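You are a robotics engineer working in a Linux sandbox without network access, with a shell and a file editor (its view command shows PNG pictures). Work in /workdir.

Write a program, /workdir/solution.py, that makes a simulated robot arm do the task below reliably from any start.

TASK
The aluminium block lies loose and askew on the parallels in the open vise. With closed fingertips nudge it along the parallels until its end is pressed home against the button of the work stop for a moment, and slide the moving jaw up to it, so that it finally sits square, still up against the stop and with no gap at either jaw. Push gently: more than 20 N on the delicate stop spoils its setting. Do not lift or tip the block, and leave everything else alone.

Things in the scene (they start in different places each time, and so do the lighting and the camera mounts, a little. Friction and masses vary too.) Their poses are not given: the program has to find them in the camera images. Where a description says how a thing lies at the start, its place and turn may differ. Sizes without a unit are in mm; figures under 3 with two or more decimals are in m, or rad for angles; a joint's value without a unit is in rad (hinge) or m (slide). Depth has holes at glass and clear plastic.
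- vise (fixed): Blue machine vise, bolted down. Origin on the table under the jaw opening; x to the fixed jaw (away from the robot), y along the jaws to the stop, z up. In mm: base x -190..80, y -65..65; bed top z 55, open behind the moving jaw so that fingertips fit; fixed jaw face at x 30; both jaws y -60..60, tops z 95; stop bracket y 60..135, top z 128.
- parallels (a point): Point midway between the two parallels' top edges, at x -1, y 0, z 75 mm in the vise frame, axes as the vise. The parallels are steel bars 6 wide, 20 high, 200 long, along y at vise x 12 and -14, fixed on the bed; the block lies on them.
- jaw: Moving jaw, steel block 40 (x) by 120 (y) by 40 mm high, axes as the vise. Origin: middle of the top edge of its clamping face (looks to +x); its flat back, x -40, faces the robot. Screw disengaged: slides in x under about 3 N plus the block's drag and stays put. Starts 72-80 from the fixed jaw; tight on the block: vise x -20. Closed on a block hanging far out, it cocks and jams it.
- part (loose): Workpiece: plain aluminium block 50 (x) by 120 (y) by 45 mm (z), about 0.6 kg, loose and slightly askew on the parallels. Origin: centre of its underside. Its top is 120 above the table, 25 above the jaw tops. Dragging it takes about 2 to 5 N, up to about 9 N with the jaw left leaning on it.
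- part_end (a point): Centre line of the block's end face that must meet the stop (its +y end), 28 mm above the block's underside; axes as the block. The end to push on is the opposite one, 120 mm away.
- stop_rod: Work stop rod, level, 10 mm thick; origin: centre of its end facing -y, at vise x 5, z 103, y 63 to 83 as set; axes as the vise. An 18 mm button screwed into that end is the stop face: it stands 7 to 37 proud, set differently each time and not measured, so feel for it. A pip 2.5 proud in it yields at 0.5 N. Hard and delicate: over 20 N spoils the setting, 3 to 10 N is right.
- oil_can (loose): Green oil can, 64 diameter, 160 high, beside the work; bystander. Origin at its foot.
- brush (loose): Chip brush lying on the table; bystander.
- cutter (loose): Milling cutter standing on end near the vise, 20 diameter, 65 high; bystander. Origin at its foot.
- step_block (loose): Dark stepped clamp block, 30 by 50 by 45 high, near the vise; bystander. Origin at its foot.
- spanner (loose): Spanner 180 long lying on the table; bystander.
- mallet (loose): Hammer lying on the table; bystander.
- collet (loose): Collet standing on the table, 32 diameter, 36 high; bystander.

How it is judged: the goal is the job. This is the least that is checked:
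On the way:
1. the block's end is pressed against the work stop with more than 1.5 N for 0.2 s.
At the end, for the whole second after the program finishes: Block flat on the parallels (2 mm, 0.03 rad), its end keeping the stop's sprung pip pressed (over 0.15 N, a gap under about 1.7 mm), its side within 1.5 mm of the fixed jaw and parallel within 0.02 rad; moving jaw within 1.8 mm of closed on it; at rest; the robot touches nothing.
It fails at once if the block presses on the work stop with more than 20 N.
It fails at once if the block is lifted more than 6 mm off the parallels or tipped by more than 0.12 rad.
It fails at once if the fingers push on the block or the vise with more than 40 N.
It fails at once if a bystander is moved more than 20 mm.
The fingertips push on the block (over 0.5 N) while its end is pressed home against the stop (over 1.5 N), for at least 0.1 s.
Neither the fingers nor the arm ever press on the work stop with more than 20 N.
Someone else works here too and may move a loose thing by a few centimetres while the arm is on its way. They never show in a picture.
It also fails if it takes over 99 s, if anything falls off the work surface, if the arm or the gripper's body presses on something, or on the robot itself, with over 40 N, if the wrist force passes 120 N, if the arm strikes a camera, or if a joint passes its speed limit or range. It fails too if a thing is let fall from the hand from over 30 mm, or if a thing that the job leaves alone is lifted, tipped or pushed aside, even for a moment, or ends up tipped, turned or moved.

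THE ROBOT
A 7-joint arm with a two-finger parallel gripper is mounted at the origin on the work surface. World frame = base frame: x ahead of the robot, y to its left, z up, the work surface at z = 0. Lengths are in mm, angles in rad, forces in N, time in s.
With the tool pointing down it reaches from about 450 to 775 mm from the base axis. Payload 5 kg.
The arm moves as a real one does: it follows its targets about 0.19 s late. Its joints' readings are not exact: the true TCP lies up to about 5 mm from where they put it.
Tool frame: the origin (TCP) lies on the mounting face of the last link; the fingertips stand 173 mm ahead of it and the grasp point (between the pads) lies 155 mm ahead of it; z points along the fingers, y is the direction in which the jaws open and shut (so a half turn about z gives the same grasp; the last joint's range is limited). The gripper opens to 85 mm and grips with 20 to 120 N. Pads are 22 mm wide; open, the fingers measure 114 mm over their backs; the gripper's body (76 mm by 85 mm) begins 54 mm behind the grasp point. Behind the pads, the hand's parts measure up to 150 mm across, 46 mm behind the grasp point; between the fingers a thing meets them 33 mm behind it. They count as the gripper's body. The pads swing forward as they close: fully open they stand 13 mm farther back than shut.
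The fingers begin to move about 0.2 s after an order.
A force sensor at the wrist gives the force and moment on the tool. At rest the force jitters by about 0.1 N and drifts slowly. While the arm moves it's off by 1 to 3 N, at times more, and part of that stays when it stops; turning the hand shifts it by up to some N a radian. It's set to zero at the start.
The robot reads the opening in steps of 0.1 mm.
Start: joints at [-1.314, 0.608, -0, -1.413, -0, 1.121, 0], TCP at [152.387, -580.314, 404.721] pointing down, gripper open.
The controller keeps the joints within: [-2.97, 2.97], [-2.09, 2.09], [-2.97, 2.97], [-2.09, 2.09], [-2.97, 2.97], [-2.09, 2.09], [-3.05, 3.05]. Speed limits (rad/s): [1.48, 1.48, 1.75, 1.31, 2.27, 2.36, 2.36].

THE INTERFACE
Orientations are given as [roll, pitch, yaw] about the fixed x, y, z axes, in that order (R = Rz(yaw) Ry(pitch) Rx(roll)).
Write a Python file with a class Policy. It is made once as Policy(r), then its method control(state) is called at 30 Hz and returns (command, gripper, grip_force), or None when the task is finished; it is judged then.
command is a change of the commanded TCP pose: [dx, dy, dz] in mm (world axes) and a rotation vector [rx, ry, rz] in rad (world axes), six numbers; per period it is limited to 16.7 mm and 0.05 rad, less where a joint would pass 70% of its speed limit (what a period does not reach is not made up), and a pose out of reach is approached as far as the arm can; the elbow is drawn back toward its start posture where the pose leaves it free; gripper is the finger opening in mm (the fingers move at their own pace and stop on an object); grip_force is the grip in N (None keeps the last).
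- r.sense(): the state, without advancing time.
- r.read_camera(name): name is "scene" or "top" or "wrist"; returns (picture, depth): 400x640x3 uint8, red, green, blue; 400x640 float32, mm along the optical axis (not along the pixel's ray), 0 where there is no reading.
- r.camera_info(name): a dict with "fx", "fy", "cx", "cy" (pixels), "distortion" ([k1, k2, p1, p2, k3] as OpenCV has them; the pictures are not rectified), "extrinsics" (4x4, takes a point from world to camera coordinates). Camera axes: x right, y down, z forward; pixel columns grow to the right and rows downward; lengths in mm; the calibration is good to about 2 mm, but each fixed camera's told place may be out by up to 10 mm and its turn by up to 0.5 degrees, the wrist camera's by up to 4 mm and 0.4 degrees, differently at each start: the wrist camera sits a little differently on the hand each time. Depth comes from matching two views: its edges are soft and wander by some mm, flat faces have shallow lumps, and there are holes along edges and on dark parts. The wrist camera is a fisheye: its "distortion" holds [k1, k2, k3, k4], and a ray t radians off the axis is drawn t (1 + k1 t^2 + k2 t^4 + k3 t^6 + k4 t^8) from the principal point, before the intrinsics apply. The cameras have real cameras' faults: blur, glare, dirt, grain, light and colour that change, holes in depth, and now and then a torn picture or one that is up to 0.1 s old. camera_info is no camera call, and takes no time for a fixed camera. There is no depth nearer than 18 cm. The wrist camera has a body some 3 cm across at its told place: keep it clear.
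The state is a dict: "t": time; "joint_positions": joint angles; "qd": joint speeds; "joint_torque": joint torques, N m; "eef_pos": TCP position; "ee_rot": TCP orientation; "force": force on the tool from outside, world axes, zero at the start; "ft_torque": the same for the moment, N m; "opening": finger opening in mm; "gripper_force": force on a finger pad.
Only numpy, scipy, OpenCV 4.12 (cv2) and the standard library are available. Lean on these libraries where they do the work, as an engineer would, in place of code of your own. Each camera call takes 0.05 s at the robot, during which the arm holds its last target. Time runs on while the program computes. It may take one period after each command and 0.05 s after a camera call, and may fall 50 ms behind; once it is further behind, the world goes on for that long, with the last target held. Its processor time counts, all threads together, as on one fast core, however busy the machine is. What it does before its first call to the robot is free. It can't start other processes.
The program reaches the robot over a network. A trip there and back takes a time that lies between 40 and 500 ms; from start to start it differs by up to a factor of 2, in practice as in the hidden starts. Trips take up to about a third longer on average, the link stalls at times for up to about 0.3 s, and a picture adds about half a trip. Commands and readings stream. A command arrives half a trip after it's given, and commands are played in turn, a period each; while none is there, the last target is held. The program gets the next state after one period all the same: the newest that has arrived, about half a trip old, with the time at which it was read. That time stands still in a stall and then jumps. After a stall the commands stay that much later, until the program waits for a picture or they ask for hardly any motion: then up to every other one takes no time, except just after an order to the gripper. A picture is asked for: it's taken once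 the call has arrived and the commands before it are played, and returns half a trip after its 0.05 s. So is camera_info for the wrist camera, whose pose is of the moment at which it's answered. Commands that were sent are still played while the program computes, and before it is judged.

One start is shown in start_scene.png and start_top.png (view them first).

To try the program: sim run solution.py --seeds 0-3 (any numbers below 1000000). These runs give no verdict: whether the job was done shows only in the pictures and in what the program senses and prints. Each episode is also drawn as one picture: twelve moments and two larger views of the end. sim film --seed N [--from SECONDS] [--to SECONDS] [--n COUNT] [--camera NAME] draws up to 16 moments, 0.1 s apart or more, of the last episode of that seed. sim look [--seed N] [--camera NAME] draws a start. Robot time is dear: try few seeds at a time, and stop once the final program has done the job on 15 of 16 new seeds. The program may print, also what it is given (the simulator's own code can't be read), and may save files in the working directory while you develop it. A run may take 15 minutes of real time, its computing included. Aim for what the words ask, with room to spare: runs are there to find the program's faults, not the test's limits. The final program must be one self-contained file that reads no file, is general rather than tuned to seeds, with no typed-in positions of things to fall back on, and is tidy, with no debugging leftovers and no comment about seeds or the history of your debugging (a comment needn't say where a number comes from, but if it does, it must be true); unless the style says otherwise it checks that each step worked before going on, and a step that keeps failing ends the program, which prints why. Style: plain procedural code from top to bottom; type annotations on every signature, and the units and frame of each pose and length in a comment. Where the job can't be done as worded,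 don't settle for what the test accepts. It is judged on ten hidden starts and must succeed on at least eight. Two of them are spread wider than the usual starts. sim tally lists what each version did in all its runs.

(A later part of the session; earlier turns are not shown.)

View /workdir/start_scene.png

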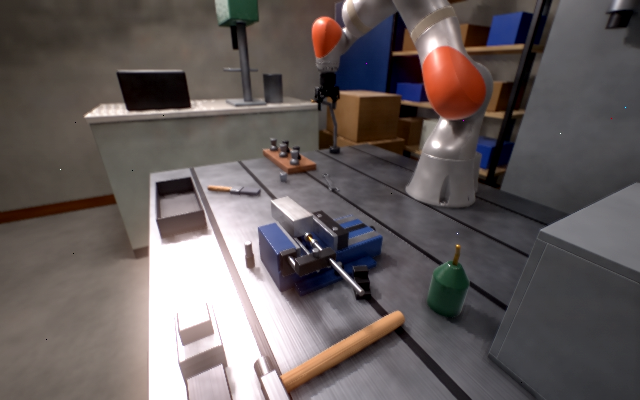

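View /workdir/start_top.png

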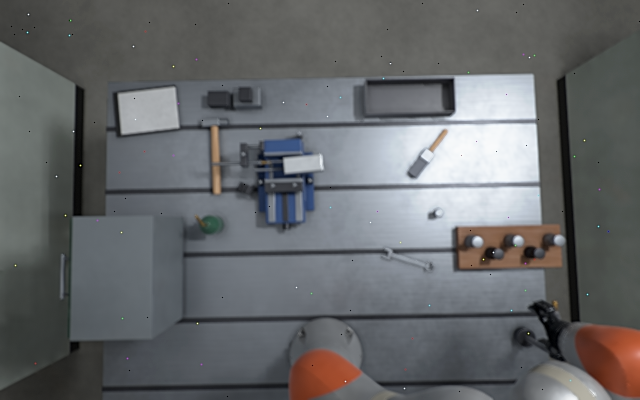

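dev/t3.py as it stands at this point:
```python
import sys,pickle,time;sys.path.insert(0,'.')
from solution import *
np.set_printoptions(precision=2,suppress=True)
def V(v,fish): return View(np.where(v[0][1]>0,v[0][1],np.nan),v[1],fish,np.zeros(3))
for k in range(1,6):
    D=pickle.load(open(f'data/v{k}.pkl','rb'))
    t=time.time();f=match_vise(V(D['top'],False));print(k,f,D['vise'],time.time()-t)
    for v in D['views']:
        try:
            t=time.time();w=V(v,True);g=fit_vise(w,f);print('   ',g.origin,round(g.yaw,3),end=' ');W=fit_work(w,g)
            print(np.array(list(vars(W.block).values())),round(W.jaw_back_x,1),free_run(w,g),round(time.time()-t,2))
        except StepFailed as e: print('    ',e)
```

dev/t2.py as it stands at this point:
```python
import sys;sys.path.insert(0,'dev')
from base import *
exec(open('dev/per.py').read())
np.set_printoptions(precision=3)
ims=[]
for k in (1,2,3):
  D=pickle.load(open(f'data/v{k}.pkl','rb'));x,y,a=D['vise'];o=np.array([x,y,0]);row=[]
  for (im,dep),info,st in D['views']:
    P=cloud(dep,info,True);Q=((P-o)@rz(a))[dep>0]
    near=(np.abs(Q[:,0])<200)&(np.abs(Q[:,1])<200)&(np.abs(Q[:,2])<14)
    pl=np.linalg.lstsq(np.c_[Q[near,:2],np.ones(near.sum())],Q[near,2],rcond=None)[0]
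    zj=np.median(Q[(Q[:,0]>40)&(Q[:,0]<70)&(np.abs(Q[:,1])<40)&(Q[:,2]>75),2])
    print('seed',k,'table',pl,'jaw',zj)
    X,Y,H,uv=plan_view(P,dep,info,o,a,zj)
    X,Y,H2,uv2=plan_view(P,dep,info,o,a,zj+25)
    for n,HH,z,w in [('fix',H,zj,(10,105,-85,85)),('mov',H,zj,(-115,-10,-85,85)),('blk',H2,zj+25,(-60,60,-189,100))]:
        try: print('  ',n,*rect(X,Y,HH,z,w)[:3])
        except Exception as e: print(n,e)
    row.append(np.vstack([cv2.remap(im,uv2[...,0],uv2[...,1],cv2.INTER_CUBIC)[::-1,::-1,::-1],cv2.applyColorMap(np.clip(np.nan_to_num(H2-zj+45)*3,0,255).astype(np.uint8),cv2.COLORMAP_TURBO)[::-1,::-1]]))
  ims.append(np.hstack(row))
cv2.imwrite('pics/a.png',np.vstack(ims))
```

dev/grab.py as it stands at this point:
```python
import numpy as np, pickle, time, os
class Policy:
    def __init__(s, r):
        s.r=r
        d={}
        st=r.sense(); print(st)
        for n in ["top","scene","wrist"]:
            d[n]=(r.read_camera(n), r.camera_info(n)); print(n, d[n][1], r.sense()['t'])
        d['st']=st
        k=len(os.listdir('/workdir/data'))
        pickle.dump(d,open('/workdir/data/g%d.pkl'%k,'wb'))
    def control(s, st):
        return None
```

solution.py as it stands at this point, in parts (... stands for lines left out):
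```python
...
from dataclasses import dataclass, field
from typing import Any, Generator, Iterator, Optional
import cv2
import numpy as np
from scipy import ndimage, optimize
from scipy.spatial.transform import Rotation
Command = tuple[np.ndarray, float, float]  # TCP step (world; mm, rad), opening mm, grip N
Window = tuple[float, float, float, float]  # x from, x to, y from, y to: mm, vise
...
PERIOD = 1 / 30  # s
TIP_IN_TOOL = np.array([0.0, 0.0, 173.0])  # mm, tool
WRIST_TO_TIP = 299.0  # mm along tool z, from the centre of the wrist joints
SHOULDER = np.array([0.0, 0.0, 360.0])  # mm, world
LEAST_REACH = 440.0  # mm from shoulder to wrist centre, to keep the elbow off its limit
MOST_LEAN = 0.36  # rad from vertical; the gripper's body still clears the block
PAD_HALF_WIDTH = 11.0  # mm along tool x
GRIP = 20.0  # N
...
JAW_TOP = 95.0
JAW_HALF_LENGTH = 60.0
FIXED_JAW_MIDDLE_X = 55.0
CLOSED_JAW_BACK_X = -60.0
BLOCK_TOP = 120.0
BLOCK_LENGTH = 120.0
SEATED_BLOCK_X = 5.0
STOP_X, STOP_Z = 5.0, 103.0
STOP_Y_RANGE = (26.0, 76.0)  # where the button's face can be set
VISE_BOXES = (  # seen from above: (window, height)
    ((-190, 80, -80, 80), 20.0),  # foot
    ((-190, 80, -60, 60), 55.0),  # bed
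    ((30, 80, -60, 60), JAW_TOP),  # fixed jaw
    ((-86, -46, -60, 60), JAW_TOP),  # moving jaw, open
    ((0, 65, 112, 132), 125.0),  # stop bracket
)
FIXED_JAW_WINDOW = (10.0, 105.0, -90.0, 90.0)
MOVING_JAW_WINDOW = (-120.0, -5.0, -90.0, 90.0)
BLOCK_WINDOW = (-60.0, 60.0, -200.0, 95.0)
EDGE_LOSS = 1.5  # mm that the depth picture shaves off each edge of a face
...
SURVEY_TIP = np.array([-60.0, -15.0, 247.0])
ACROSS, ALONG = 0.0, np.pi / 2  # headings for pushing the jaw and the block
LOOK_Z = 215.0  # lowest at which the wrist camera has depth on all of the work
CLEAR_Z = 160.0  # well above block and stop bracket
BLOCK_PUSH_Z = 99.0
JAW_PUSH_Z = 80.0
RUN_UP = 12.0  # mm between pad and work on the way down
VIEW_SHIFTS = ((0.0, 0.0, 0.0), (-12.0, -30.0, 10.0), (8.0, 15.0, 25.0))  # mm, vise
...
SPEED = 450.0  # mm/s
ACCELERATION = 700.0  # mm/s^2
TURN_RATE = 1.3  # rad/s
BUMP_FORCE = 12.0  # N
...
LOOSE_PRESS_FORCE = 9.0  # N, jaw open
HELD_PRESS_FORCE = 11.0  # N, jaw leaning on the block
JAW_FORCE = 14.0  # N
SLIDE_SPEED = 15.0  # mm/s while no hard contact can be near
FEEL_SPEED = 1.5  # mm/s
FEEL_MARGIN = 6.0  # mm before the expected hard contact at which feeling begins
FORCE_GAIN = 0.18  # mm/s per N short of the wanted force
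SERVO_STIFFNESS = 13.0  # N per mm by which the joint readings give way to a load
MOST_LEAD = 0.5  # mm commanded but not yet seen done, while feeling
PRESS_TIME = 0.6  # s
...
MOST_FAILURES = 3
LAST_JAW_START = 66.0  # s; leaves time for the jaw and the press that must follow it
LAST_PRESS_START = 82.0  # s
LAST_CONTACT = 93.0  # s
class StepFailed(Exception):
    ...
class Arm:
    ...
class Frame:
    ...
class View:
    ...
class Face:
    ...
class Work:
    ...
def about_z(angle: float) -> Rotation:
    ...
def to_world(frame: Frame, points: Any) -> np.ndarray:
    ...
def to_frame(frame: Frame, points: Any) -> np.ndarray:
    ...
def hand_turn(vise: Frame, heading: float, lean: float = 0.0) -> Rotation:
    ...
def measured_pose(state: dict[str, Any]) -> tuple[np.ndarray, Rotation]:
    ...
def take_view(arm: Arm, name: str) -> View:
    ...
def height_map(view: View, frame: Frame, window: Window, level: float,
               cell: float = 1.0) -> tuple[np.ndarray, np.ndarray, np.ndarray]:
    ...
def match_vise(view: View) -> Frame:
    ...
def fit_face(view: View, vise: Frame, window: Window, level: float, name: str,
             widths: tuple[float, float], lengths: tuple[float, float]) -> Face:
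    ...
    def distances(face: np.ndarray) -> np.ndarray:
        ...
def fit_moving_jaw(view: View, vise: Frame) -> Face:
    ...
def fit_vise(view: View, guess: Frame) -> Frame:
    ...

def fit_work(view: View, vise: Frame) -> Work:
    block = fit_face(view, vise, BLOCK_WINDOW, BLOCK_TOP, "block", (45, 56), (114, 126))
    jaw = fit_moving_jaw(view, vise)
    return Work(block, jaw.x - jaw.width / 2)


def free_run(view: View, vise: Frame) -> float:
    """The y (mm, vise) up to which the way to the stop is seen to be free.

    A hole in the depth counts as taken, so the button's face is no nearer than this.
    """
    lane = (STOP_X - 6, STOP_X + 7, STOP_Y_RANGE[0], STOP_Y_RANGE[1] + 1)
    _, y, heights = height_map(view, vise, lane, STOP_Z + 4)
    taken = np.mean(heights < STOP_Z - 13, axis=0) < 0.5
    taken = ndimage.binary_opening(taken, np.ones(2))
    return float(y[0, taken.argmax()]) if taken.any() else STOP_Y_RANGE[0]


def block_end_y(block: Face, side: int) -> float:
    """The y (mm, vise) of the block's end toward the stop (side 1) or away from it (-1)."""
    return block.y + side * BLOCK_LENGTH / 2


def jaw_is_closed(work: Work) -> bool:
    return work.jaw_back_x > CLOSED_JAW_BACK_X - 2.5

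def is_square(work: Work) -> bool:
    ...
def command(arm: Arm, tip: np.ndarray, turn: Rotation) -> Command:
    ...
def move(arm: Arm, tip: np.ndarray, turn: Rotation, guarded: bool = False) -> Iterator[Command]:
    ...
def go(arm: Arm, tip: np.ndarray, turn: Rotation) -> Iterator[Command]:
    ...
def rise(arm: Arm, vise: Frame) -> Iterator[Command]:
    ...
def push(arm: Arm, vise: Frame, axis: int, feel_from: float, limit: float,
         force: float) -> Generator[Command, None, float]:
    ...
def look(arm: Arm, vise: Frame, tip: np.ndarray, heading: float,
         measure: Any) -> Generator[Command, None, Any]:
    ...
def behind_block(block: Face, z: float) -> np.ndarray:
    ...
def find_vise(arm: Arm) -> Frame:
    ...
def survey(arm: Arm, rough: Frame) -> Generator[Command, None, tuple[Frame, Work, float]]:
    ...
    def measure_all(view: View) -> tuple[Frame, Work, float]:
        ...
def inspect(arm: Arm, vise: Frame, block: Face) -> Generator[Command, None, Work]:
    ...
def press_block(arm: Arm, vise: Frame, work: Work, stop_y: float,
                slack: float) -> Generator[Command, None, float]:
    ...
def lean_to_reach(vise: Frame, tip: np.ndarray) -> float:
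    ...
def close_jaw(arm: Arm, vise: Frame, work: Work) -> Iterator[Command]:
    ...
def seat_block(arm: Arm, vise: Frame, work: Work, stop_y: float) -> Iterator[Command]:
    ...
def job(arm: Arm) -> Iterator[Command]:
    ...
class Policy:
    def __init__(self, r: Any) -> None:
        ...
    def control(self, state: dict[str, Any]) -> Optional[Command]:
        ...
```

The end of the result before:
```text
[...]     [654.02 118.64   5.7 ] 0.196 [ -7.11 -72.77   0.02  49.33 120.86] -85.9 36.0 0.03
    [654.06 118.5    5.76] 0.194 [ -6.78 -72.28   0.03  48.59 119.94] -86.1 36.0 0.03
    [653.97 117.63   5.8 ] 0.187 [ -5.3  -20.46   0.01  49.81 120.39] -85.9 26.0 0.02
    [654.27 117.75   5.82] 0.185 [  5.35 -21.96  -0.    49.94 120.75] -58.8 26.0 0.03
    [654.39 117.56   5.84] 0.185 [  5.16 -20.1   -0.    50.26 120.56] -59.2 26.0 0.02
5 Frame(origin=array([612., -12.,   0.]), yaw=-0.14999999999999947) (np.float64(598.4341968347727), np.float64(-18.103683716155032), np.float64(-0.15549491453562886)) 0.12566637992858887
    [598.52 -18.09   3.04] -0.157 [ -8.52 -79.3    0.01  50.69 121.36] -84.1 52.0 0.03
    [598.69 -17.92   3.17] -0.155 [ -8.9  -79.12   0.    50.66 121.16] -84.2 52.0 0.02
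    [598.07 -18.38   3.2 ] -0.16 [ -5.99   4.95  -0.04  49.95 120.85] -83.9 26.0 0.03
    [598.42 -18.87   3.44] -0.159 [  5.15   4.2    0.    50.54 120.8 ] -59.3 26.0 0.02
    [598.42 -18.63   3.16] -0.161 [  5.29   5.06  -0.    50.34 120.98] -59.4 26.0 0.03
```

```bash
cd /workdir; cat > dev/t4.py <<'E'
import sys,pickle,time;sys.path.insert(0,'.')
from solution import *
def V(v,fish): return View(np.where(v[0][1]>0,v[0][1],np.nan),v[1],fish,np.zeros(3))
out=[]
for k,i in [(1,0),(1,1),(2,1),(2,3),(3,0),(3,1),(4,0),(5,0),(5,1),(2,2)]:
    D=pickle.load(open(f'data/v{k}.pkl','rb'));f=match_vise(V(D['top'],False))
    w=V(D['views'][i],True);g=fit_vise(w,f)
    x,y,h=height_map(w,g,(-20,30,0,100),107)
    c=cv2.applyColorMap(np.clip(np.nan_to_num(h-50)*3.5,0,255).astype(np.uint8),cv2.COLORMAP_TURBO);c[np.isnan(h)]=0
    c=cv2.resize(c,None,fx=6,fy=6,interpolation=0);s=int(free_run(w,g)*6);cv2.line(c,(s,0),(s,300),(255,255,255));cv2.putText(c,f'{k} {i}',(5,20),0,.7,(255,255,255),2);out.append(c)
cv2.imwrite('pics/a.png',np.vstack([np.hstack(out[i:i+2]) for i in range(0,10,2)]))
E
python3 dev/t4.py
```

View /workdir/pics/a.png

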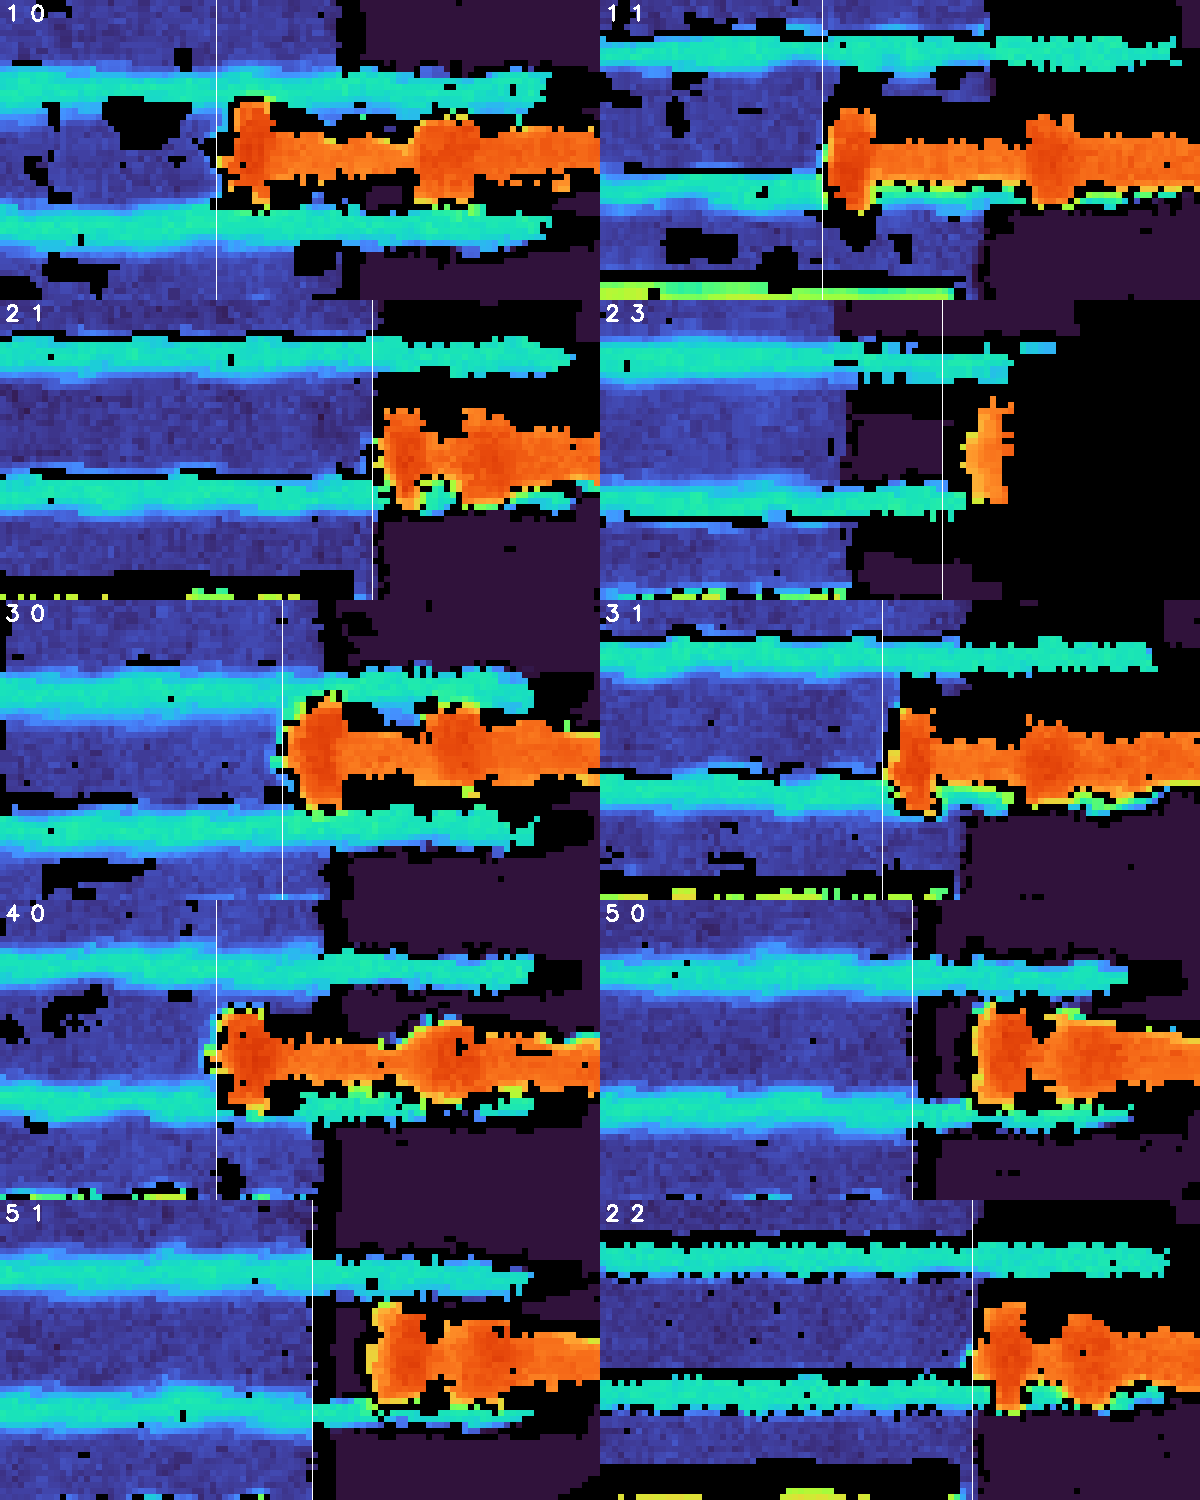

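```bash
cd /workdir; python3 - <<'E'
s=open('solution.py').read()
a=s.index('def free_run');b=s.index('def block_end_y')
s=s[:a]+'''def free_run(view: View, vise: Frame) -> float:
    """The y (mm, vise) up to which the way to the stop is seen to be free.

    Holes in the depth just before the first raised part count as part of the stop, so the
    button's face is no nearer than this.
    """
    lane = (STOP_X - 6, STOP_X + 7, STOP_Y_RANGE[0] - 4, STOP_Y_RANGE[1] + 1)
    _, y, heights = height_map(view, vise, lane, STOP_Z + 4)
    raised = np.mean(heights > STOP_Z - 6, axis=0) > 0.25
    free = np.mean(heights < STOP_Z - 13, axis=0) > 0.7
    free &= np.cumsum(raised) == 0
    return float(y[0, free].max(initial=lane[2])) + 1.0


'''+s[b:]
open('solution.py','w').write(s)
E
python3 dev/t3.py | grep -v whole
cat > dev/dbg.py <<'E'

import pickle, os
np.set_printoptions(precision=2,suppress=True,linewidth=150)
LOG={'views':[],'log':[],'tag':'','n':0}
_tv,_fw,_fr,_push,_sv,_P,_fv=take_view,fit_work,free_run,push,survey,Policy,fit_vise
def take_view(arm,name):
    v=_tv(arm,name);LOG['views'].append((name,v.depth,v.info,v.error,arm.state['t']));return v
def fit_vise(view,g):
    try: v=_fv(view,g)
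    except StepFailed as e: print('   vise fit failed',e);raise
    return v
def fit_work(view,vise):
    try: w=_fw(view,vise)
    except StepFailed as e: print('   fit failed',e);raise
    b=w.block;print('  t=%.1f block x %.1f front %.1f yaw %.3f (%.1f x %.1f) jaw %.1f'%(LOG['views'][-1][-1],b.x,b.y+60,b.yaw,b.width,b.length,w.jaw_back_x));return w
def survey(arm,rough):
    o=yield from _sv(arm,rough)
    print('  vise',o[0].origin,'%.3f'%o[0].yaw,'rough off',o[0].origin[:2]-rough.origin[:2],'%.2f'%(o[0].yaw-rough.yaw),'cam',arm.camera_error[:2],'stop',o[2]);LOG['vise']=(*o[0].origin[:2],o[0].yaw);LOG['origin']=o[0].origin;return o
def push(arm,vise,axis,feel_from,limit,force):
    LOG['tag']='p%d'%LOG['n'];LOG['n']+=1;i=len(LOG['log']);LOG[LOG['tag']]=axis
    try: x=yield from _push(arm,vise,axis,feel_from,limit,force)
    finally: LOG['tag']=''
    F=np.array([l[3]['force'] for l in LOG['log'][i:]]);F=about_z(-vise.yaw).apply(F-F[3:10].mean(0))
    print('  PUSH axis %d t=%.1f felt %.1f (%.1f after feel start) peak %.1f norm %.1f, left %.1f lean %.2f'%(axis,arm.state['t'],x+(131 if axis else 11),x-feel_from,(-F[:,axis]).max(),np.linalg.norm(F,axis=1).max(),-F[-1,axis],np.arccos(min(1,-arm.turn.as_matrix()[2,2]))))
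    return x
class Policy(_P):
    def control(s,st):
        LOG['log'].append((LOG['tag'],s.arm.tip.copy(),s.arm.turn.as_quat(),st))
        c=super().control(st)
        if c is None:
            n='/workdir/data/r%d.pkl'%len(os.listdir('/workdir/data'));print('  ',n,'q4 min %.2f'%min(l[3]['joint_positions'][3] for l in LOG['log']));pickle.dump(LOG,open(n,'wb'))
        return c
E
cat solution.py dev/dbg.py > dev/run.py; sim run dev/run.py --seeds 102; sim run dev/run.py --seeds 120;  sim run dev/run.py --seeds 112
```

```text
1 Frame(origin=array([648., 132.,   0.]), yaw=0.20000000000000084) (np.float64(647.4385538968021), np.float64(129.47190662368), np.float64(0.1500000000000009)) 0.12637996673583984
    [655.01 118.16   5.68] 0.186 [ -5.93 -71.18   0.04  50.56 120.67] -86.0 35.0 0.03
    [658.47 114.64   5.61] 0.183 [ -5.62 -71.58   0.04  50.39 119.62] -85.5 36.0 0.02
2 Frame(origin=array([612., -12.,   0.]), yaw=-0.14999999999999947) (np.float64(610.9015457362074), np.float64(-16.42299499230495), np.float64(-0.2099999999999994)) 0.1177670955657959
     the jaws do not look parallel
    [599.8  -16.68   2.62] -0.158 [ -8.37 -78.26   0.02  50.69 119.95] -84.6 57.0 0.02
3 Frame(origin=array([524.,  68.,   0.]), yaw=6.661338147750939e-16) (np.float64(523.9775016874494), np.float64(68.50022498987525), np.float64(-0.02999999999999925)) 0.11314272880554199
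    [524.27  74.71   6.24] 0.025 [ -5.78 -66.87  -0.01  50.69 119.26] -86.0 46.0 0.03
    [523.36  71.29   6.28] 0.038 [ -7.05 -66.08  -0.02  49.65 118.65] -87.1 46.0 0.02
4 Frame(origin=array([648., 132.,   0.]), yaw=0.20000000000000084) (np.float64(654.0235434947148), np.float64(118.30459884626731), np.float64(0.1939285827804127)) 0.11350369453430176
    [654.02 118.64   5.7 ] 0.196 [ -7.11 -72.77   0.02  49.33 120.86] -85.9 36.0 0.03
    [654.06 118.5    5.76] 0.194 [ -6.78 -72.28   0.03  48.59 119.94] -86.1 36.0 0.02
    [653.97 117.63   5.8 ] 0.187 [ -5.3  -20.46   0.01  49.81 120.39] -85.9 23.0 0.02
    [654.27 117.75   5.82] 0.185 [  5.35 -21.96  -0.    49.94 120.75] -58.8 23.0 0.02
    [654.39 117.56   5.84] 0.185 [  5.16 -20.1   -0.    50.26 120.56] -59.2 23.0 0.02
5 Frame(origin=array([612., -12.,   0.]), yaw=-0.14999999999999947) (np.float64(598.4341968347727), np.float64(-18.103683716155032), np.float64(-0.15549491453562886)) 0.11637425422668457
    [598.52 -18.09   3.04] -0.157 [ -8.52 -79.3    0.01  50.69 121.36] -84.1 59.0 0.02
    [598.69 -17.92   3.17] -0.155 [ -8.9  -79.12   0.    50.66 121.16] -84.2 59.0 0.02
    [598.07 -18.38   3.2 ] -0.16 [ -5.99   4.95  -0.04  49.95 120.85] -83.9 23.0 0.02
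    [598.42 -18.87   3.44] -0.159 [  5.15   4.2    0.    50.54 120.8 ] -59.3 23.0 0.02
    [598.42 -18.63   3.16] -0.161 [  5.29   5.06  -0.    50.34 120.98] -59.4 23.0 0.02
seed 102: ran (58.06 s, 0.24 s of it while the program computed)
  peaks (forces smoothed over 0.04 s; joint_speed as a share of its limit): {'wrist_N': 15.97, 'joint_speed': 0.61}
  printed:
      t=4.6 block x -5.9 front -1.1 yaw -0.059 (50.7 x 120.2) jaw -81.4
      vise [482.57  25.73   0.04] -0.077 rough off [ -9.43 -14.27] -0.03 cam [ 2.64 -2.44] stop 35.0
       fit failed the moving jaw is not seen whole (41 by 113 mm)
       fit failed the moving jaw is not seen whole (42 by 75 mm)
      t=11.2 block x -4.9 front -1.9 yaw -0.054 (50.5 x 121.0) jaw -82.4
      PUSH axis 1 t=28.1 felt 40.1 (12.1 after feel start) peak 9.5 norm 9.5, left -0.6 lean 0.00
      t=30.1 block x -6.7 front 39.3 yaw -0.035 (50.7 x 121.4) jaw -82.9
      PUSH axis 0 t=43.6 felt -63.2 (6.4 after feel start) peak 14.0 norm 16.1, left -0.2 lean 0.22
      t=46.8 block x 6.5 front 38.6 yaw -0.008 (51.0 x 120.4) jaw -58.4
      PUSH axis 1 t=54.4 felt 40.1 (3.0 after feel start) peak 12.3 norm 12.3, left -0.2 lean 0.00
      t=56.4 block x 6.3 front 39.2 yaw 0.006 (51.0 x 121.6) jaw -58.3
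    Done: the block sits square in the closed vise, against the stop.
       /workdir/data/r6.pkl q4 min -2.01
seed 102 drawn, picture: /workdir/pics/film_7_102.png
1 run
seed 120: ran (13.14 s, 0.17 s of it while the program computed)
  peaks (forces smoothed over 0.04 s; joint_speed as a share of its limit): {'wrist_N': 1.59, 'joint_speed': 0.58}
  printed:
      t=4.8 block x -6.5 front -2.2 yaw -0.033 (47.6 x 118.5) jaw -83.1
      vise [673.36  78.44   5.06] 0.064 rough off [-2.64  2.44] 0.01 cam [ 1.99 -4.47] stop 45.0
       fit failed the block is not seen whole (51 by 110 mm)
       fit failed the block is not seen whole (50 by 100 mm)
       fit failed the block is not seen whole (50 by 88 mm)
    Giving up: from 3 viewpoints, the block is not seen whole (50 by 88 mm).
       /workdir/data/r7.pkl q4 min -1.41
seed 120 drawn, picture: /workdir/pics/film_8_120.png
1 run
seed 112: ran (58.39 s, 0.23 s of it while the program computed)
  peaks (forces smoothed over 0.04 s; joint_speed as a share of its limit): {'wrist_N': 16.77, 'joint_speed': 0.65}
  printed:
      t=5.2 block x -7.4 front -16.8 yaw -0.072 (50.2 x 119.9) jaw -87.6
      vise [485.04 148.41   4.72] -0.182 rough off [  1.04 -15.59] 0.02 cam [ 1.15 -0.65] stop 37.0
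      t=8.4 block x -6.8 front -17.6 yaw -0.074 (50.7 x 119.8) jaw -88.0
      PUSH axis 1 t=26.6 felt 41.9 (11.9 after feel start) peak 9.3 norm 10.1, left -0.5 lean 0.00
      t=28.6 block x -8.9 front 42.4 yaw -0.034 (51.0 x 120.6) jaw -87.6
      PUSH axis 0 t=42.8 felt -61.5 (6.6 after feel start) peak 14.0 norm 16.5, left -0.5 lean 0.13
       fit failed the moving jaw is not seen whole (37 by 107 mm)
      t=47.3 block x 6.0 front 41.1 yaw -0.005 (51.2 x 120.6) jaw -58.4
      PUSH axis 1 t=54.7 felt 41.8 (2.8 after feel start) peak 11.7 norm 12.1, left -0.5 lean 0.00
      t=56.7 block x 6.7 front 42.3 yaw 0.000 (51.1 x 119.8) jaw -58.2
    Done: the block sits square in the closed vise, against the stop.
       /workdir/data/r8.pkl q4 min -2.01
seed 112 drawn, picture: /workdir/pics/film_9_112.png
1 run
```

```bash
cd /workdir; cat > dev/t5.py <<'E'
import sys,pickle,time;sys.path.insert(0,'.')
from solution import *
out=[]
for fn in sys.argv[1:]:
    D=pickle.load(open(f'data/{fn}.pkl','rb'));g=Frame(D['origin'],D['vise'][2])
    for name,dep,info,err,t in D['views']:
        if name!='wrist':continue
        x,y,h=height_map(View(dep,info,True,err),g,(-120,110,-200,130),107)
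        c=cv2.applyColorMap(np.clip(np.nan_to_num(h)*1.8,0,255).astype(np.uint8),cv2.COLORMAP_TURBO);c[np.isnan(h)]=0
        c=cv2.resize(c[::-1,::-1],None,fx=1.3,fy=1.3,interpolation=0);cv2.putText(c,f'{fn} {t:.1f}',(5,20),0,.6,(255,255,255),2);out.append(c)
while len(out)%4: out.append(out[0]*0)
cv2.imwrite('pics/a.png',np.vstack([np.hstack(out[i:i+4]) for i in range(0,len(out),4)]))
E
python3 dev/t5.py r6 r7 r8
```

View /workdir/pics/a.png

View /workdir/pics/film_7_102.png

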